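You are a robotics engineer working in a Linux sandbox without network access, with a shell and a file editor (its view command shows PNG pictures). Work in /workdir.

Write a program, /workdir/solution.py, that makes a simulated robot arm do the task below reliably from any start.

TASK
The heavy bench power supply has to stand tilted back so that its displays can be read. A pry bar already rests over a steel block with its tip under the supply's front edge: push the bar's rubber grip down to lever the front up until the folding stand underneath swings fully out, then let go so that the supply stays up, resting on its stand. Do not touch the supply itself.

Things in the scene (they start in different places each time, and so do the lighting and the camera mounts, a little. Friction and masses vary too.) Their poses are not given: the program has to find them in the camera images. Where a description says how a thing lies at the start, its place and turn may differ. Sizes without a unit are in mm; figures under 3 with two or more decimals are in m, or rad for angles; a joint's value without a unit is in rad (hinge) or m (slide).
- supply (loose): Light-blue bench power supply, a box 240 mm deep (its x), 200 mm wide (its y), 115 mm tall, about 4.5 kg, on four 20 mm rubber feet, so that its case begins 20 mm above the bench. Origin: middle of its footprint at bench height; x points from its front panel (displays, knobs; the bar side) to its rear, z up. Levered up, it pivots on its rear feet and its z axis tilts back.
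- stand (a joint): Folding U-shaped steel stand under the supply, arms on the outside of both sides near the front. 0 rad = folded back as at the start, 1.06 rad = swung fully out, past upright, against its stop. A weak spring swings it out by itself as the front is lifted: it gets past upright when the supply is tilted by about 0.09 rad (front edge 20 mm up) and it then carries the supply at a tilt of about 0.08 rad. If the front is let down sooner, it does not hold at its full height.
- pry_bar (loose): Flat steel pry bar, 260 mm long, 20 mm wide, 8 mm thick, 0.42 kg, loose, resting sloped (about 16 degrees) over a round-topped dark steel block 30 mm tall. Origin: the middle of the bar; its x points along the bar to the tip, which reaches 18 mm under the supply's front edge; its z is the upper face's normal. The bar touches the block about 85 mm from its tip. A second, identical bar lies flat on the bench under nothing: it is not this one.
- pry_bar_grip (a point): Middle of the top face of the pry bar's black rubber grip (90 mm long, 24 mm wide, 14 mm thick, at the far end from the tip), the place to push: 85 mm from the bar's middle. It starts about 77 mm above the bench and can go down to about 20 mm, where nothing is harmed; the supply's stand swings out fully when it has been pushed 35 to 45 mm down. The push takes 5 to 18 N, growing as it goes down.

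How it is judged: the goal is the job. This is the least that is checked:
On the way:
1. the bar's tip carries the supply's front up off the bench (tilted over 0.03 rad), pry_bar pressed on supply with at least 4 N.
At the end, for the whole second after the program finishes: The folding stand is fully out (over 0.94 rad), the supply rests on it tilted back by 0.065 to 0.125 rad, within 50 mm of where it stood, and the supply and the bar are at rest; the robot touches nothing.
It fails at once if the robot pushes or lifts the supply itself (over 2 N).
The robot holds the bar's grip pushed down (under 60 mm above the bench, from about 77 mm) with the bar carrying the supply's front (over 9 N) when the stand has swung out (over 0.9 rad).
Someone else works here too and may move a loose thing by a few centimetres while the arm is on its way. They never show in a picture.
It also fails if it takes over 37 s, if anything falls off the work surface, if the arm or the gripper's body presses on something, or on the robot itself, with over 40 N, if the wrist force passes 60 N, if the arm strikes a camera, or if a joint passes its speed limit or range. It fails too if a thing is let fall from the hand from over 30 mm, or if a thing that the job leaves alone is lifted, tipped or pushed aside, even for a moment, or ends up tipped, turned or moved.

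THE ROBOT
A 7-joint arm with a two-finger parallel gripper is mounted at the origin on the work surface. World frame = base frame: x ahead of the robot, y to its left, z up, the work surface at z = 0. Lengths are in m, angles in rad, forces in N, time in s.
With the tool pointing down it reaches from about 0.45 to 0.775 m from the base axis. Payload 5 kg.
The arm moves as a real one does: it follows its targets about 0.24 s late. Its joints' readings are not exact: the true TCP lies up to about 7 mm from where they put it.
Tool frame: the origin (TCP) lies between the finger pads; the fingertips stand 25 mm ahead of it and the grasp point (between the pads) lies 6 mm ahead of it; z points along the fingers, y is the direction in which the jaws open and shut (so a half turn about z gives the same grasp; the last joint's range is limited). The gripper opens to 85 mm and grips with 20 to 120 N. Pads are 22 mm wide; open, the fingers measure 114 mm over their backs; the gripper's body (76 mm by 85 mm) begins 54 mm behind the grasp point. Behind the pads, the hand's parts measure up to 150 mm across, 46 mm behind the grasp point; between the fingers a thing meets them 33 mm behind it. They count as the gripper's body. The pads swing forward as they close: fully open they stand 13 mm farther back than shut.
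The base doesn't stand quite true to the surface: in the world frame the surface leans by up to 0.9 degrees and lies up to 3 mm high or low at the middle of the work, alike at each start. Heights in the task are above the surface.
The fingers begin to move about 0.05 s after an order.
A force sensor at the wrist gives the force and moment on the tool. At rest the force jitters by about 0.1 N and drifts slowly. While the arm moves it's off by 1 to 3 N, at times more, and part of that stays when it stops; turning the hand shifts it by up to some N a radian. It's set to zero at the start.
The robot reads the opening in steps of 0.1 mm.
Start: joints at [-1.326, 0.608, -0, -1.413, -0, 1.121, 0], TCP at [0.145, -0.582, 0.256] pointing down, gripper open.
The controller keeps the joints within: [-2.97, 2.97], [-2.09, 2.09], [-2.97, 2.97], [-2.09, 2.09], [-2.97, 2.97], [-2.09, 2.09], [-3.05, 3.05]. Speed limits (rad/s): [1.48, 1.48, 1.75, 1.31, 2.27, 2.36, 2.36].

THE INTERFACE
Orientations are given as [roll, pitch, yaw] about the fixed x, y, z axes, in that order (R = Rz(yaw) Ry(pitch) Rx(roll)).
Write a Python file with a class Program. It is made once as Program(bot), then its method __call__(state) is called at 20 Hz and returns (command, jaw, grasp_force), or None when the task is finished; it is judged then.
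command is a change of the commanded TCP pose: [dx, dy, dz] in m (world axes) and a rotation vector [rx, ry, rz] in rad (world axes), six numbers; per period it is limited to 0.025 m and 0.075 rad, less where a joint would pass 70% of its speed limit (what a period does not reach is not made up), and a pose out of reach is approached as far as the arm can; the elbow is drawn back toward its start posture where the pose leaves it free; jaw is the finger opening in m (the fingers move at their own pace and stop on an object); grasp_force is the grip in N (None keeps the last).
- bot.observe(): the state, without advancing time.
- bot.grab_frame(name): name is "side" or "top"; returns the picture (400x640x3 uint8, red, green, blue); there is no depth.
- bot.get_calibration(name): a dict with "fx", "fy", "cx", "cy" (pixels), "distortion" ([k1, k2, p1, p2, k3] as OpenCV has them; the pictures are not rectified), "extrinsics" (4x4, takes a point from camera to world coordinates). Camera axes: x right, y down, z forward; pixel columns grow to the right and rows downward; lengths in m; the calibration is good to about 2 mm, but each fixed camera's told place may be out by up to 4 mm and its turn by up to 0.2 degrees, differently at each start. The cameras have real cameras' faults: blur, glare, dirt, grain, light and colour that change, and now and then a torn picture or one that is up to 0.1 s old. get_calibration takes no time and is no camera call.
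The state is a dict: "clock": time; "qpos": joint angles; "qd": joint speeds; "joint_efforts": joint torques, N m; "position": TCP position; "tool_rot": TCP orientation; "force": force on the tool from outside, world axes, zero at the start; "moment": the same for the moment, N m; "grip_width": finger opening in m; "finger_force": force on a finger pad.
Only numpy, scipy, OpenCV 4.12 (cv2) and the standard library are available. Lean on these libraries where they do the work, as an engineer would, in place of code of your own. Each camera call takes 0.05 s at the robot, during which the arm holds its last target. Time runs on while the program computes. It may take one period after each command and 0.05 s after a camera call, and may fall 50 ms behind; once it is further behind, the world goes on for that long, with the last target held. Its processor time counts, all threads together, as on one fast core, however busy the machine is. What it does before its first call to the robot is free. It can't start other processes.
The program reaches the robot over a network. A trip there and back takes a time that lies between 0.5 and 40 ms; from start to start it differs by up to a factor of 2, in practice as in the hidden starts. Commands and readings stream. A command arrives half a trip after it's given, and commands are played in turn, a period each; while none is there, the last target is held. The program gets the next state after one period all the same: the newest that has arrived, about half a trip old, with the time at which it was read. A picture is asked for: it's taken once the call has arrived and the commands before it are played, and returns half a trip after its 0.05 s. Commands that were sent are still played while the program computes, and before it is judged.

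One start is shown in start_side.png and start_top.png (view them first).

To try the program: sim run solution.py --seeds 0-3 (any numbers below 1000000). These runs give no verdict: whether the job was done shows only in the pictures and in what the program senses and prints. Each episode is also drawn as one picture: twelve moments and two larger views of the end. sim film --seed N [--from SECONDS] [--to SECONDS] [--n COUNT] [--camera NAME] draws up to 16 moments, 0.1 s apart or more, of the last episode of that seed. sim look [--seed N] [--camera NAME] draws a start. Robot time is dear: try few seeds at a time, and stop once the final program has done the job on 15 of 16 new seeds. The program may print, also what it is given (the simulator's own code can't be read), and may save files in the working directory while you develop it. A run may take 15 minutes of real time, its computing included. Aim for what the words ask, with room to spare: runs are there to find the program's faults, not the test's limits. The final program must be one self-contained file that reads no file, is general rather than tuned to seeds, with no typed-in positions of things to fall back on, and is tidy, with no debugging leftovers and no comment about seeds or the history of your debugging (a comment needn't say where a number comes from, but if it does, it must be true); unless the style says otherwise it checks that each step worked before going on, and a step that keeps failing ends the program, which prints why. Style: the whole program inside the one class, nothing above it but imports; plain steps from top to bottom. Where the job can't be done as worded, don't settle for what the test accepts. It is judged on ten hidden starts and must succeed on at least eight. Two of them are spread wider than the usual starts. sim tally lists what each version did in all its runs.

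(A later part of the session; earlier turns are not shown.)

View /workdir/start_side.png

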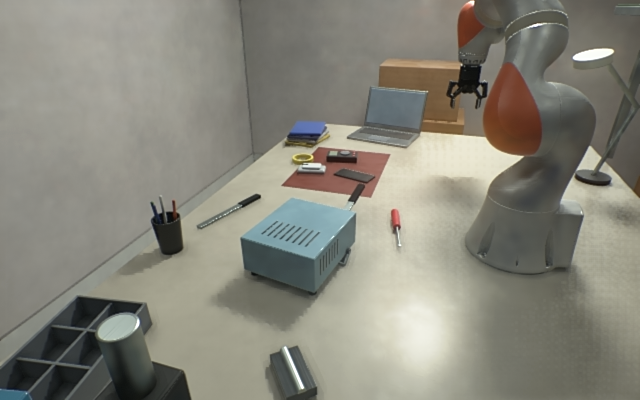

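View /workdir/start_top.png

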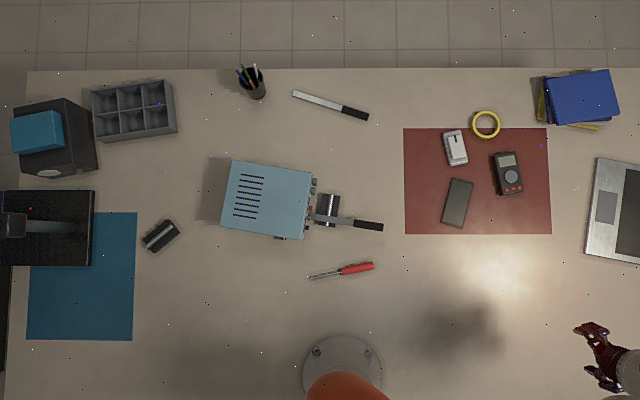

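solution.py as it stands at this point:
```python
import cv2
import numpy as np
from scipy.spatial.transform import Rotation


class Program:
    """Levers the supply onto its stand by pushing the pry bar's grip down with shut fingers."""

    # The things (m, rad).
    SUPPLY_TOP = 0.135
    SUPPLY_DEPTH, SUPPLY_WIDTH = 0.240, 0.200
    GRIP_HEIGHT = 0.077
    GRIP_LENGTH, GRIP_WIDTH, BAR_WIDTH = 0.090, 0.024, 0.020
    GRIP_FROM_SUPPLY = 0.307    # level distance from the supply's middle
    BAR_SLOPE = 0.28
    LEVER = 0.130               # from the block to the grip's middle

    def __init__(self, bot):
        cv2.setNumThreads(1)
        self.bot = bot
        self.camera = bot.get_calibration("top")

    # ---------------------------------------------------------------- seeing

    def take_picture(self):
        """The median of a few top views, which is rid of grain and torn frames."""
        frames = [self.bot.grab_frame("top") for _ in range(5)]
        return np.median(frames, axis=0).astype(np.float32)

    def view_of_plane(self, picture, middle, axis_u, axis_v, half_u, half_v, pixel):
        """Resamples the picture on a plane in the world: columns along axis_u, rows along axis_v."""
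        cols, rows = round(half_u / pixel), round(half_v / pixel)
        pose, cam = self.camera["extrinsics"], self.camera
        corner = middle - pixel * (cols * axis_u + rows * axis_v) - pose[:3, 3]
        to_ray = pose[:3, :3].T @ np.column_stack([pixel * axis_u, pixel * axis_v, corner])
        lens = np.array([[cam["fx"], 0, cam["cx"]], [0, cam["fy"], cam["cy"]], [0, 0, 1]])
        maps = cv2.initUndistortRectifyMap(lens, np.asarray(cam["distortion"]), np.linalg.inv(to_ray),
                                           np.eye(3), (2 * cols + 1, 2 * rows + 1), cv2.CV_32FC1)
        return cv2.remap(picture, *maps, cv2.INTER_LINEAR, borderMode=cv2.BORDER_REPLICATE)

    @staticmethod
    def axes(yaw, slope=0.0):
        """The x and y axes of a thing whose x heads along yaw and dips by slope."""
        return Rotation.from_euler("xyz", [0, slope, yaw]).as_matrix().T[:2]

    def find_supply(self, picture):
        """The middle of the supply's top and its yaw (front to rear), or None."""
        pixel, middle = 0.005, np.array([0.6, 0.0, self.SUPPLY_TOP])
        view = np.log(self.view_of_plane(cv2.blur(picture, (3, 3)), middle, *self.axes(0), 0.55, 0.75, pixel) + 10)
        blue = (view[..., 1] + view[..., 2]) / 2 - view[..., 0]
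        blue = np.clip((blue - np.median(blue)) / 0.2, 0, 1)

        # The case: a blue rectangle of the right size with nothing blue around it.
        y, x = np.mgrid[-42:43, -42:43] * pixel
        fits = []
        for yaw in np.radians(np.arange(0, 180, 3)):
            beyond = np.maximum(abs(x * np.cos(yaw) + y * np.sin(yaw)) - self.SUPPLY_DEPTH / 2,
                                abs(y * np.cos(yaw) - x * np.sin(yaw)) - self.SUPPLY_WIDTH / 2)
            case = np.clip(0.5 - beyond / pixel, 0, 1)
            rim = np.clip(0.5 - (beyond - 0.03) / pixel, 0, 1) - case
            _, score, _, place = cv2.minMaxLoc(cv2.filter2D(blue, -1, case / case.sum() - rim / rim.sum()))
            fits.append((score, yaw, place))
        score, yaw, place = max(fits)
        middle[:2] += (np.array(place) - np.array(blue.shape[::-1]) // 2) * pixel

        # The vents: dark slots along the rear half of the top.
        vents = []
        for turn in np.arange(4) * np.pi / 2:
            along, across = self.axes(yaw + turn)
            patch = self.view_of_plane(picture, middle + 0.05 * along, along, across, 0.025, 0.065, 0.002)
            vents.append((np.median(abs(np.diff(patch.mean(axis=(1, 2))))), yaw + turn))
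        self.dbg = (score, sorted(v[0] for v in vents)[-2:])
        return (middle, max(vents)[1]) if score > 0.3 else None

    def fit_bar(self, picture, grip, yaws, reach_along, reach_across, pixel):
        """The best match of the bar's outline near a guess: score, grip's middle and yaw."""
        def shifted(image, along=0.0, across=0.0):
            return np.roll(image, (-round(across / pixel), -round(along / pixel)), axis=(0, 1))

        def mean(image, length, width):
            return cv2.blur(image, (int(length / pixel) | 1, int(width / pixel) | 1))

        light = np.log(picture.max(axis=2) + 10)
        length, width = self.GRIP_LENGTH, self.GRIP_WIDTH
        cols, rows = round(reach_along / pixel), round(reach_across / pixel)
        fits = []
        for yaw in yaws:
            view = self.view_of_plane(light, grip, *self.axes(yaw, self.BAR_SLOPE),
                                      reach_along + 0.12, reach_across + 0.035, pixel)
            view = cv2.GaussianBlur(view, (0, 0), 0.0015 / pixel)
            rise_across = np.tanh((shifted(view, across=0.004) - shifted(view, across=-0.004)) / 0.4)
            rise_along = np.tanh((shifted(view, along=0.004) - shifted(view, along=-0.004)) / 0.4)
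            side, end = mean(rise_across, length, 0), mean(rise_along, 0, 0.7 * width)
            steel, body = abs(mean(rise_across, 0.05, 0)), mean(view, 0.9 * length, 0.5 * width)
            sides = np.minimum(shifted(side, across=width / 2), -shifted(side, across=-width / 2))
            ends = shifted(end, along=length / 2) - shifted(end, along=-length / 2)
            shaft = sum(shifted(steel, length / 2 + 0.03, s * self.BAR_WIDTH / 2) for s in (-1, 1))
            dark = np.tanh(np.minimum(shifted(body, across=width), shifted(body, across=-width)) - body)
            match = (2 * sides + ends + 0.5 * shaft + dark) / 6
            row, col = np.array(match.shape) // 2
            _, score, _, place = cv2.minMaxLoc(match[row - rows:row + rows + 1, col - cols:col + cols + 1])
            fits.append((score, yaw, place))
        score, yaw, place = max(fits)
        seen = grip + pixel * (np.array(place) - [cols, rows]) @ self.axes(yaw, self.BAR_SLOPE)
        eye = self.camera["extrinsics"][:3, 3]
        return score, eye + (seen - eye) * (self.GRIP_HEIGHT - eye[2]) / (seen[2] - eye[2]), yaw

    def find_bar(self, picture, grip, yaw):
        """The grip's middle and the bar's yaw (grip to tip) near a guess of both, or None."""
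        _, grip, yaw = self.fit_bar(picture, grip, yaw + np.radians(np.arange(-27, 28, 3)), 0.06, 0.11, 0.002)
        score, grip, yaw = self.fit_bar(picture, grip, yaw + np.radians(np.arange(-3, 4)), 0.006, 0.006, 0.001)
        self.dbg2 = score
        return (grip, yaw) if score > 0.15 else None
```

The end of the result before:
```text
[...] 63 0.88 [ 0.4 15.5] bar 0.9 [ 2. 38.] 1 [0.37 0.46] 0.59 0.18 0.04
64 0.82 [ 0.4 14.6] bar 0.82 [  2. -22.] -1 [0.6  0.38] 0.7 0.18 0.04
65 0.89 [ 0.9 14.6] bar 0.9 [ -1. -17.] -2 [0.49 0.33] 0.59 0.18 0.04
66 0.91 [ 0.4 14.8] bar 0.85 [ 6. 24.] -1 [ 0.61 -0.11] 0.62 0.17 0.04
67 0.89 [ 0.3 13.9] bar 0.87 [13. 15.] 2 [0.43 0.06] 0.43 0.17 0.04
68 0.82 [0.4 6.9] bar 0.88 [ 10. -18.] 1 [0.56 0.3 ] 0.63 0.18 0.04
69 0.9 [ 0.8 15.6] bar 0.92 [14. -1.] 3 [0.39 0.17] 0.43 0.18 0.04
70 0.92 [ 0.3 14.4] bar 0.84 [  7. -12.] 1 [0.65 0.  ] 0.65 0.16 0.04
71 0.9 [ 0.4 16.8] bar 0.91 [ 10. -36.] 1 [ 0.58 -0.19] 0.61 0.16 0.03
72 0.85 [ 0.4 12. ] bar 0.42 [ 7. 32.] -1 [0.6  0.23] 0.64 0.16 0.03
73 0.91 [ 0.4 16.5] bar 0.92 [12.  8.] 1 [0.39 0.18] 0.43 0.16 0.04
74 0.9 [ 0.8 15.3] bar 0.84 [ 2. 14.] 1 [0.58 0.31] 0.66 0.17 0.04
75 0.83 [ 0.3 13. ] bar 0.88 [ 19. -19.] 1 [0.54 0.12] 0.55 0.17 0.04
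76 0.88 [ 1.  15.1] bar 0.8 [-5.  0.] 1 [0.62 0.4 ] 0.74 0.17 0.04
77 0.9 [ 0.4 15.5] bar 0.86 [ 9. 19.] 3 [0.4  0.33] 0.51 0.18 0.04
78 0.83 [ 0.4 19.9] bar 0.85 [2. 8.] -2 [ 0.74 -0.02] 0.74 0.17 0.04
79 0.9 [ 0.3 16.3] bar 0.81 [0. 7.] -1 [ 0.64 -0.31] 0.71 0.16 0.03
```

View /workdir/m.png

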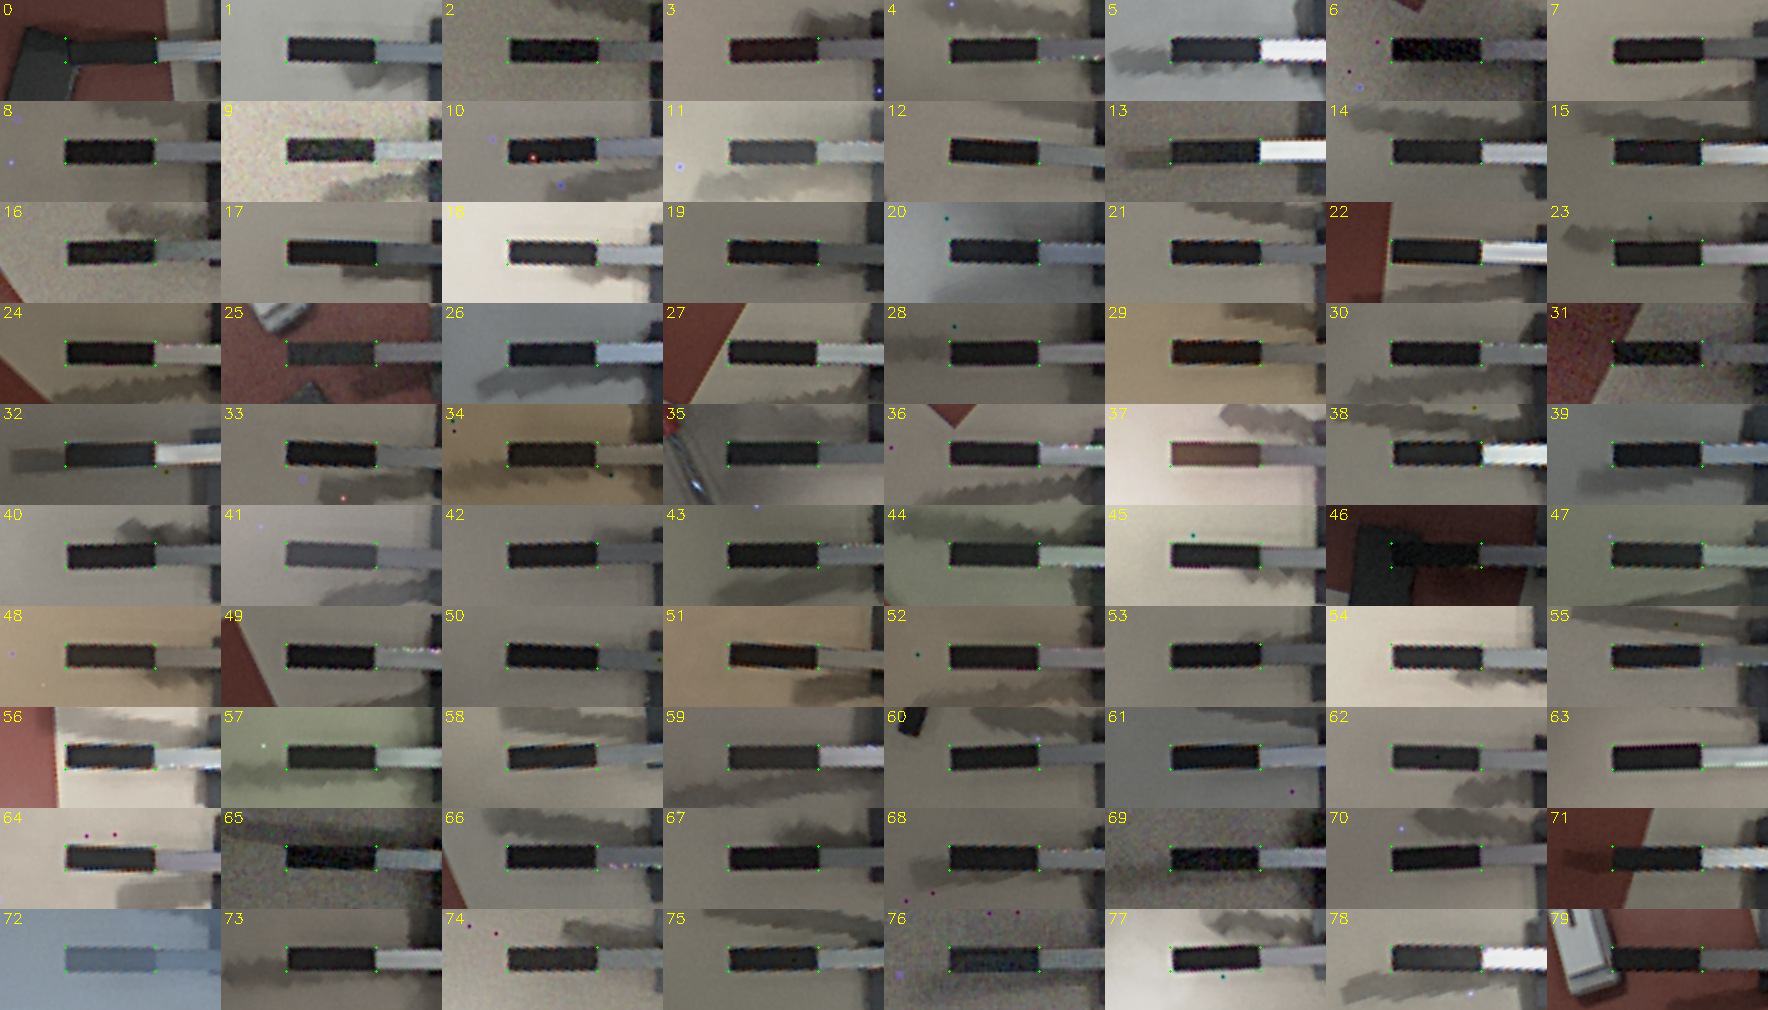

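```bash
cd /workdir; python3 - <<'E'
s=open('solution.py').read()
a=s.index('    def __init__'); b=s.index('    # ---------------------------------------------------------------- seeing')
new='''    # The robot (m, s, N).
    PERIOD = 0.05
    FINGERTIPS = 0.025          # ahead of the TCP
    TRAVEL_HEIGHT = 0.210       # of the TCP: the fingertips clear the supply, tilted or not
    TOUCH_FORCE = 3.0
    FORCE_LIMIT = 32.0

    def __init__(self, bot):
        cv2.setNumThreads(1)
        self.bot = bot
        self.camera = bot.get_calibration("top")
        self.state = bot.observe()
        self.target = np.array(self.state["position"], float)
        self.target_yaw = self.state["tool_rot"][2]
        self.steps = self.job()

    def __call__(self, state):
        self.state = state
        return next(self.steps, None)

    # ---------------------------------------------------------------- the job

    def job(self):
        picture = self.take_picture()
        middle, yaw = self.find_supply(picture)
        guess = middle - self.GRIP_FROM_SUPPLY * self.axes(yaw)[0]
        guess[2] = self.GRIP_HEIGHT
        grip, yaw = self.find_bar(picture, guess, yaw)
        print('first', guess, grip, yaw, self.dbg2)
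        yield from self.move_to(self.lookout(grip), self.hand_yaw(grip, yaw))
        grip, yaw = self.find_bar(self.take_picture(), grip, yaw)
        print('second', grip, yaw, self.dbg2, self.state['clock'])
        over = grip + 0.004 * self.axes(yaw)[0]
        yield from self.move_to([*over[:2], self.TRAVEL_HEIGHT], self.hand_yaw(grip, yaw))
        yield from self.move_to(over + [0, 0, self.FINGERTIPS + 0.025])
        self.take_picture()
        touch = yield from self.feel_for_grip()
        print('touch', touch, self.state['clock'])
        yield from self.push_down(touch, yaw, 0.048)
        r = yield from self.let_up(touch, yaw)
        print('rest', r)
        yield from self.move_to([*self.target[:2], self.TRAVEL_HEIGHT])
        yield from self.move_to(self.lookout(grip))
        self.take_picture()

    # ---------------------------------------------------------------- pushing

    def load(self):
        """The force on the fingers, counted from when they last hung free."""
        return self.state["force"] - self.free_force

    def feel_for_grip(self):
        """Lowers the fingers until they meet something; the TCP's place then, or None."""
        forces = []
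        for _ in range(6):
            yield self.command(self.target)
            forces.append(self.state["force"])
        self.free_force = np.mean(forces, axis=0)
        while self.state["position"][2] > self.GRIP_HEIGHT + self.FINGERTIPS - 0.022:
            yield self.command(self.target - [0, 0, 0.015 * self.PERIOD])
            if self.load()[2] > self.TOUCH_FORCE:
                return np.array([*self.target[:2], self.state["position"][2]])
        return None

    def on_arc(self, touch, yaw, depth):
        """Where the touched point is once the bar's turn about the block has lowered it by depth."""
        height = self.LEVER * np.sin(self.BAR_SLOPE) + 0.018
        outward = (height ** 2 - (height - max(depth, 0)) ** 2) / (2 * self.LEVER)
        return touch - outward * self.axes(yaw)[0] - [0, 0, depth]

    def push_down(self, touch, yaw, stroke):
        for depth in np.arange(touch[2] - self.target[2], stroke, 0.020 * self.PERIOD):
            if np.linalg.norm(self.load()) > self.FORCE_LIMIT:
                break
            yield self.command(self.on_arc(touch, yaw, depth))
        for _ in range(24):
            yield self.command(self.target)

    def let_up(self, touch, yaw):
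        rest = None
        for depth in np.arange(touch[2] - self.target[2], -0.01, -0.020 * self.PERIOD):
            yield self.command(self.on_arc(touch, yaw, depth))
            if self.load()[2] > self.TOUCH_FORCE:
                rest = touch[2] - self.state["position"][2]
        return rest

    # ---------------------------------------------------------------- moving

    @staticmethod
    def wrap(angle, period=2 * np.pi):
        return (angle + period / 2) % period - period / 2

    def hand_yaw(self, grip, yaw):
        """Jaws along the bar, so that the pads' width lies across it; last joint nearest mid-range."""
        bearing = np.arctan2(grip[1], grip[0])
        return bearing + self.wrap(yaw + np.pi / 2 - bearing, np.pi)

    def lookout(self, grip):
        """A place beside the grip where the arm leaves the top camera's view of it free."""
        left = self.axes(np.arctan2(grip[1], grip[0]))[1]
        camera_left = left @ self.camera["extrinsics"][:3, 3]
        aside = max(0.14 - 0.25 * abs(camera_left), 0.09)
        place = grip - np.copysign(aside, camera_left) * left
        return [*place[:2], self.TRAVEL_HEIGHT]

    def command(self, position, yaw=None):
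        """The order that takes the commanded pose to position and yaw, with the fingers shut."""
        yaw = self.target_yaw if yaw is None else yaw
        change = np.array([*(position - self.target), 0, 0, yaw - self.target_yaw])
        self.target, self.target_yaw = position, yaw
        return change, 0.0, 60.0

    def move_to(self, position, yaw=None):
        """Moves smoothly, swinging about the base, and waits for the arm to get there."""
        def polar(point, turn):
            return np.array([np.hypot(*point[:2]), np.arctan2(point[1], point[0]), point[2], turn])

        start = polar(self.target, self.target_yaw)
        way = polar(position, self.target_yaw if yaw is None else yaw) - start
        duration = 0.6 + np.max(abs(way) / [0.2, 0.55, 0.2, 0.9])
        for share in np.linspace(0, 1, round(duration / self.PERIOD) + 1)[1:]:
            radius, bearing, height, turn = start + way * (1 - np.cos(np.pi * share)) / 2
            yield self.command(np.array([radius * np.cos(bearing), radius * np.sin(bearing), height]), turn)
        for _ in range(10):
            yield self.command(self.target)
        print('err', (self.target - self.state['position']).round(4), self.state['tool_rot'].round(3), round(self.target_yaw, 3))

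'''
open('solution.py','w').write(s[:a]+new+s[b:])
E
cat > wrap.txt <<'E'


import pickle, time
_Base = Program
class Program(_Base):
    def __init__(s, bot):
        s.log=[]; s.pics=[]
        super().__init__(bot)
        s.name='data/r%d.pkl'%(time.time()*1000); print(s.name)
    def take_picture(s):
        p=super().take_picture(); s.pics.append((s.state['clock'],p.astype('u1'))); return p
    def __call__(s, st):
        r=super().__call__(st)
        s.log.append(np.r_[st['clock'],st['position'],s.target,st['force'],st['moment'],st['grip_width'],st['qpos']])
        if r is None: pickle.dump(dict(log=np.array(s.log),pics=s.pics,cal=s.camera),open(s.name,'wb'))
        return r
E
cat solution.py wrap.txt > dev.py; sim run dev.py --seeds 0-3; python3 -c "import matplotlib"
```

```text
seed 0: ran (19.83 s, 0.18 s of it while the program computed)
  peaks (forces smoothed over 0.04 s; joint_speed as a share of its limit): {'wrist_N': 33.65, 'joint_speed': 0.25}
  printed:
    data/r1799216756760.pkl
    first [ 0.51606714 -0.24157927  0.077     ] [ 0.50423112 -0.24426061  0.077     ] 1.6406094968746698 0.6589487195014954
    err [ 0.0002  0.0003 -0.    ] [-3.142  0.     0.068] 0.07
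    second [ 0.50423112 -0.24426061  0.077     ] 1.6580627893946132 0.6372320652008057 3.15
    err [0.0002 0.0004 0.    ] [-3.142  0.     0.087] 0.087
    err [ 0.     -0.     -0.0003] [-3.142  0.     0.087] 0.087
    touch [ 0.5038825  -0.24027583  0.10301612] 8.85
    rest 0.033289966643794494
    err [-0.      0.      0.0003] [ 3.142 -0.     0.087] 0.087
    err [-0.0002 -0.0004  0.    ] [-3.142 -0.     0.087] 0.087
seed 1: ran (21.59 s, 0.21 s of it while the program computed)
  peaks (forces smoothed over 0.04 s; joint_speed as a share of its limit): {'wrist_N': 15.97, 'joint_speed': 0.45}
  printed:
    data/r1799216756617.pkl
    first [0.5415    0.3508698 0.077    ] [0.533489  0.3467684 0.077    ] 5.201081170943101 0.8657705783843994
    err [-0.0002  0.0003  0.    ] [3.142 0.    0.488] 0.489
    second [0.533489  0.3467684 0.077    ] 5.201081170943101 0.8490042686462402 5.3667
    err [ 0.0002 -0.0004  0.    ] [3.142 0.    0.489] 0.489
    err [ 0.      0.     -0.0003] [-3.142  0.     0.489] 0.489
    touch [0.53536689 0.34323661 0.10903789] 10.6667
    rest 0.0362636242790253
    err [-0.     -0.      0.0003] [ 3.142 -0.     0.489] 0.489
    err [-0.0003  0.0004  0.    ] [-3.142  0.     0.489] 0.489
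seed 2: ran (22.17 s, 0.21 s of it while the program computed)
  peaks (forces smoothed over 0.04 s; joint_speed as a share of its limit): {'wrist_N': 15.96, 'joint_speed': 0.4}
  printed:
    data/r1799216756613.pkl
    first [0.4195769  0.17314546 0.077     ] [0.43392642 0.17946548 0.077     ] 5.427973973702366 0.849412739276886
    err [-0.0002  0.0002  0.    ] [3.142 0.    0.715] 0.716
    second [0.43392642 0.17946548 0.077     ] 5.427973973702366 0.8454766273498535 5.2
    err [ 0.0001 -0.0004  0.    ] [3.142 0.    0.716] 0.716
    err [ 0.     -0.     -0.0003] [-3.142  0.     0.716] 0.716
    touch [0.43655066 0.17644664 0.10447878] 11.0083
    rest 0.03446434790027306
    err [-0.     -0.      0.0003] [ 3.142 -0.     0.716] 0.716
    err [-0.0002  0.0004  0.    ] [-3.142  0.     0.716] 0.716
seed 3: ran (21.12 s, 0.18 s of it while the program computed)
  peaks (forces smoothed over 0.04 s; joint_speed as a share of its limit): {'wrist_N': 15.14, 'joint_speed': 0.47}
  printed:
    data/r1799216756693.pkl
    first [0.70986815 0.14045846 0.077     ] [0.68714606 0.14592439 0.077     ] 4.363323129985824 0.8682151436805725
    err [-0.0001  0.0004 -0.    ] [-3.142  0.    -0.349] -0.349
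    second [0.68714606 0.14592439 0.077     ] 4.345869837465881 0.8928098678588867 4.6917
    err [ 0.0001 -0.0006  0.    ] [ 3.142  0.    -0.366] -0.367
    err [ 0.     -0.     -0.0003] [ 3.142  0.    -0.367] -0.367
    touch [0.68571259 0.14219007 0.10748688] 10.1333
    rest 0.03408846659778901
    err [-0.     -0.      0.0004] [-3.142 -0.    -0.367] -0.367
    err [-0.0002  0.0006  0.    ] [-3.142  0.    -0.366] -0.367
seed 0 drawn, picture: /workdir/pics/film_6_0.png
seed 1 drawn, picture: /workdir/pics/film_6_1.png
seed 2 drawn, picture: /workdir/pics/film_6_2.png
seed 3 drawn, picture: /workdir/pics/film_6_3.png
4 run
Traceback (most recent call last):
  File "<string>", line 1, in <module>
    import matplotlib
ModuleNotFoundError: No module named 'matplotlib'
```

View /workdir/pics/film_6_0.png

```bash
cd /workdir; cat > plot.py <<'E'
import cv2,numpy as np,pickle,sys
rows=[]
for f in sys.argv[1:]:
    d=pickle.load(open(f,'rb')); L=d['log']
    im=np.full((300,500,3),255,'u1')
    for F in range(-5,35,5): cv2.line(im,(0,250-F*7),(500,250-F*7),(220,)*3); cv2.putText(im,str(F),(0,250-F*7),0,.35,(0,0,0))
    for z in range(40,140,10): cv2.line(im,((135-z)*5,0),((135-z)*5,300),(220,)*3); cv2.putText(im,str(z),((135-z)*5,295),0,.35,(0,0,0))
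    for k,c in zip((7,8,9),((0,0,255),(0,160,0),(255,0,0))):
        cv2.polylines(im,[np.c_[(135-L[:,3]*1e3)*5,250-L[:,k]*7].astype('i4')],False,c)
    P=d['pics']; P=[P[0],P[min(1,len(P)-1)],P[-2],P[-1]]
    rows.append(np.hstack([im]+[p[1][40:340,130:490,::-1] for p in P]))
cv2.imwrite('m.png',np.vstack(rows))
E
python3 plot.py data/r*760.pkl data/r*617.pkl data/r*613.pkl data/r*693.pkl
python3 -c "
import pickle,numpy as np
np.set_printoptions(suppress=True,linewidth=200,precision=3)
L=pickle.load(open('data/r1799216756760.pkl','rb'))['log'];L[:,1:7]*=1e3
print(L[(L[:,0]>6.5)&(L[:,0]<15.5)][::3,:14])"
```

View /workdir/m.png

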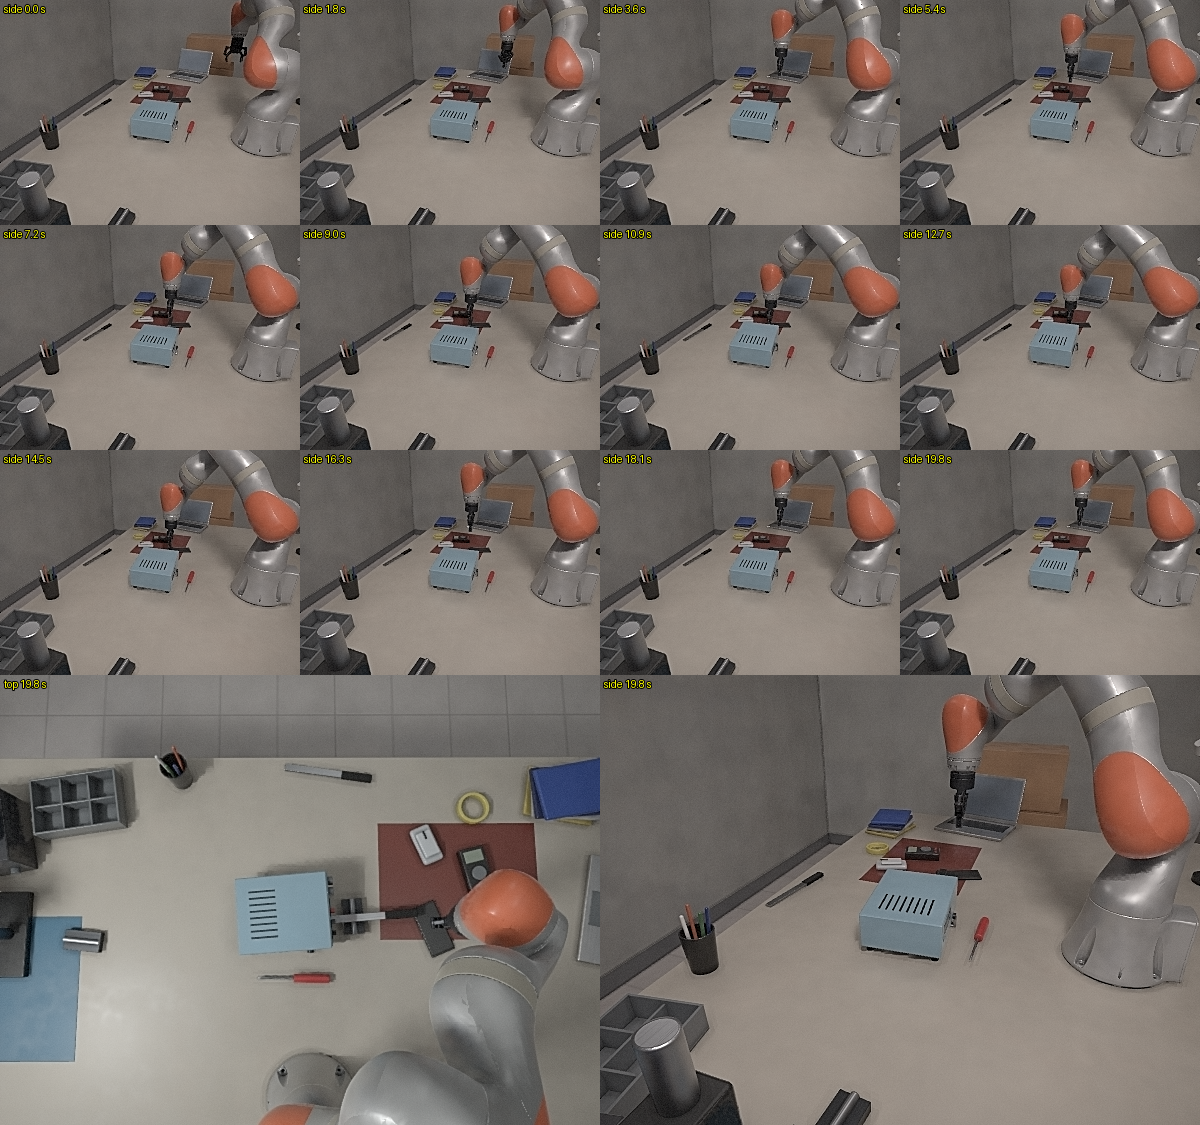

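```text
[[   6.75   503.881 -240.271  127.015  503.882 -240.276  127.      -0.415    0.012    0.401   -0.007    0.011    0.007    0.   ]
 [   6.9    503.876 -240.275  127.001  503.882 -240.276  127.      -0.842   -0.386    0.285    0.005    0.008    0.01     0.   ]
 [   7.05   503.88  -240.272  127.     503.882 -240.276  125.5     -0.53    -0.277    0.1     -0.003    0.007    0.008    0.   ]
 [   7.2    503.893 -240.283  126.562  503.882 -240.276  123.25    -0.581    0.135    0.062    0.002    0.015    0.006    0.   ]
 [   7.35   503.893 -240.277  125.069  503.882 -240.276  121.      -0.352   -0.088    0.316   -0.005    0.016    0.       0.   ]
 [   7.5    503.886 -240.274  123.069  503.882 -240.276  118.75    -0.425   -0.38     0.138    0.       0.002    0.008    0.   ]
 [   7.65   503.888 -240.27   120.9    503.882 -240.276  116.5     -0.585   -0.328    0.078    0.002    0.003    0.007    0.   ]
 [   7.8    503.886 -240.274  118.675  503.882 -240.276  114.25    -0.362    0.132   -0.032   -0.002    0.       0.003    0.   ]
 [   7.95   503.885 -240.271  116.43   503.882 -240.276  112.      -0.637   -0.132    0.038   -0.009    0.01     0.007    0.   ]
 [   8.1    503.884 -240.273  114.182  503.882 -240.276  109.75    -0.312    0.207    0.24    -0.001    0.007    0.008    0.   ]
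 [   8.25   503.885 -240.272  111.933  503.882 -240.276  107.5     -0.743   -0.578    0.338   -0.006    0.008    0.01     0.   ]
 [   8.4    503.885 -240.27   109.682  503.882 -240.276  105.25    -0.842   -0.445    0.194   -0.003    0.013    0.014    0.   ]
 [   8.55   503.886 -240.272  107.434  503.882 -240.276  103.      -0.775   -0.137   -0.098    0.006    0.004    0.011    0.   ]
 [   8.7    503.884 -240.272  105.182  503.882 -240.276  100.75    -0.643   -0.305    0.12    -0.008    0.014    0.009    0.   ]
 [   8.85   503.967 -240.374  103.016  504.014 -241.778   99.25    -0.648   -1.684    4.855   -0.376    0.001    0.001    0.   ]
 [   9.     504.156 -240.907  101.113  504.112 -242.896   96.25    -0.921   -3.237    8.274   -0.649    0.032    0.007    0.   ]
 [   9.15   504.218 -241.937   98.921  504.204 -243.946   93.25    -0.736   -1.152    7.473   -0.226    0.061    0.008    0.   ]
 [   9.3    504.293 -242.951   96.221  504.289 -244.927   90.25    -0.805    0.074    6.871    0.07     0.064    0.      -0.   ]
 [   9.45   504.356 -243.917   93.3    504.369 -245.839   87.25    -0.981    1.354    6.415    0.312    0.083    0.006   -0.   ]
 [   9.6    504.419 -244.805   90.309  504.443 -246.681   84.25    -0.854    2.231    6.712    0.568    0.109    0.004   -0.   ]
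 [   9.75   504.476 -245.623   87.297  504.511 -247.455   81.25    -1.286    3.145    6.193    0.797    0.113    0.004   -0.   ]
 [   9.9    504.535 -246.373   84.282  504.572 -248.16    78.25    -1.483    4.842    6.244    1.039    0.133   -0.003   -0.   ]
 [  10.05   504.581 -247.053   81.263  504.628 -248.796   75.25    -1.53     6.141    6.06     1.309    0.154   -0.003   -0.   ]
 [  10.2    504.627 -247.648   78.245  504.678 -249.363   72.25    -1.613    7.156    6.406    1.587    0.193    0.003   -0.   ]
 [  10.35   504.69  -248.155   75.271  504.721 -249.861   69.25    -1.728    8.772    8.776    2.001    0.245   -0.013   -0.   ]
 [  10.5    504.748 -248.611   72.265  504.759 -250.29    66.25    -1.161    7.738    9.35     1.709    0.193   -0.003   -0.   ]
 [  10.65   504.828 -249.187   69.294  504.79  -250.65    63.25    -1.291    7.777    9.843    1.824    0.204   -0.005   -0.   ]
 [  10.8    504.891 -249.567   66.334  504.816 -250.941   60.25    -1.93     9.571   11.435    2.224    0.245   -0.009    0.   ]
 [  10.95   504.915 -249.88    63.331  504.835 -251.163   57.25    -1.546    9.427   11.71     2.21     0.247   -0.008    0.   ]
 [  11.1    504.967 -250.293   60.361  504.845 -251.273   55.25    -1.714    8.224   11.752    2.041    0.252   -0.006    0.   ]
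 [  11.25   504.979 -250.562   57.587  504.845 -251.273   55.25    -1.734    7.606   11.048    1.72     0.222   -0.004    0.   ]
 [  11.4    505.061 -250.752   56.302  504.845 -251.273   55.25    -3.054    8.233   21.056    2.       0.516    0.008    0.   ]
 [  11.55   505.143 -250.764   56.041  504.845 -251.273   55.25    -4.273    9.762   28.371    2.291    0.887    0.006    0.   ]
 [  11.7    505.166 -250.774   55.965  504.845 -251.273   55.25    -5.051    9.871   30.363    2.385    1.008    0.01     0.   ]
 [  11.85   505.176 -250.772   55.942  504.845 -251.273   55.25    -5.274    9.971   31.395    2.423    1.04     0.007    0.   ]
 [  12.     505.177 -250.776   55.937  504.845 -251.273   55.25    -5.196   10.128   31.689    2.432    1.052    0.013    0.   ]
 [  12.15   505.18  -250.778   55.933  504.845 -251.273   55.25    -5.17    10.096   31.617    2.434    1.055    0.005    0.   ]
 [  12.3    505.176 -250.776   55.934  504.845 -251.273   55.25    -5.336   10.219   31.47     2.434    1.064    0.007    0.   ]
 [  12.45   505.156 -250.765   55.959  504.829 -251.097   58.25    -5.138    9.869   30.351    2.389    1.019    0.013    0.   ]
 [  12.6    505.051 -250.758   56.733  504.808 -250.851   61.25    -1.092    6.356   10.957    1.466    0.201   -0.001    0.   ]
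 [  12.75   505.043 -250.918   58.923  504.78  -250.537   64.25    -1.212    1.47     9.934    0.432    0.078    0.004    0.   ]
 [  12.9    505.086 -251.071   61.743  504.747 -250.154   67.25    -0.496   -2.473    8.838   -0.441   -0.019    0.014   -0.   ]
 [  13.05   505.085 -250.883   64.703  504.707 -249.702   70.25    -0.279   -3.954    9.114   -0.732   -0.044    0.006   -0.   ]
 [  13.2    505.086 -250.629   67.717  504.662 -249.182   73.25    -0.299   -5.244    9.503   -1.084   -0.065    0.018   -0.   ]
 [  13.35   504.988 -250.154   70.658  504.61  -248.592   76.25    -0.688   -2.721    2.846   -0.592   -0.039    0.004    0.   ]
 [  13.5    504.663 -249.142   73.343  504.552 -247.933   79.25    -0.813   -0.064   -0.281    0.002    0.023    0.01     0.   ]
 [  13.65   504.61  -248.543   76.334  504.489 -247.205   82.25    -0.809   -0.344   -0.527   -0.01     0.015    0.009    0.   ]
 [  13.8    504.552 -247.882   79.333  504.419 -246.408   85.25    -0.807   -0.52    -0.017   -0.004    0.005    0.002    0.   ]
 [  13.95   504.491 -247.155   82.338  504.343 -245.542   88.25    -1.393   -0.105    0.021   -0.005    0.029    0.014    0.   ]
 [  14.1    504.419 -246.354   85.335  504.261 -244.608   91.25    -0.929   -0.079    0.298   -0.008    0.019    0.006    0.   ]
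 [  14.25   504.345 -245.488   88.337  504.174 -243.604   94.25    -0.706   -0.256   -0.011   -0.001    0.009    0.003    0.   ]
 [  14.4    504.259 -244.551   91.334  504.08  -242.531   97.25    -0.348   -0.718   -0.346   -0.016    0.009    0.011    0.   ]
 [  14.55   504.173 -243.543   94.334  503.98  -241.39   100.25    -0.839   -0.306   -0.216   -0.009    0.021    0.009    0.   ]
 [  14.7    504.079 -242.47    97.334  503.882 -240.276  103.25    -0.57    -0.37    -0.26    -0.002    0.009    0.004    0.   ]
 [  14.85   503.983 -241.357  100.338  503.882 -240.276  106.25    -0.741   -0.437   -0.321   -0.004    0.005   -0.       0.   ]
 [  15.     503.926 -240.654  103.336  503.882 -240.276  109.25    -0.924   -0.311   -0.44     0.001    0.022    0.003    0.   ]
 [  15.15   503.899 -240.398  106.335  503.882 -240.276  112.25    -1.343   -0.172   -0.299   -0.01     0.018    0.008    0.   ]
 [  15.3    503.893 -240.315  109.319  503.882 -240.276  116.667   -0.558   -0.419   -0.301   -0.005    0.012    0.012    0.   ]
 [  15.45   503.864 -240.277  112.569  503.882 -240.276  129.119   -0.459    0.095   -0.447   -0.001    0.013    0.007    0.   ]]
```

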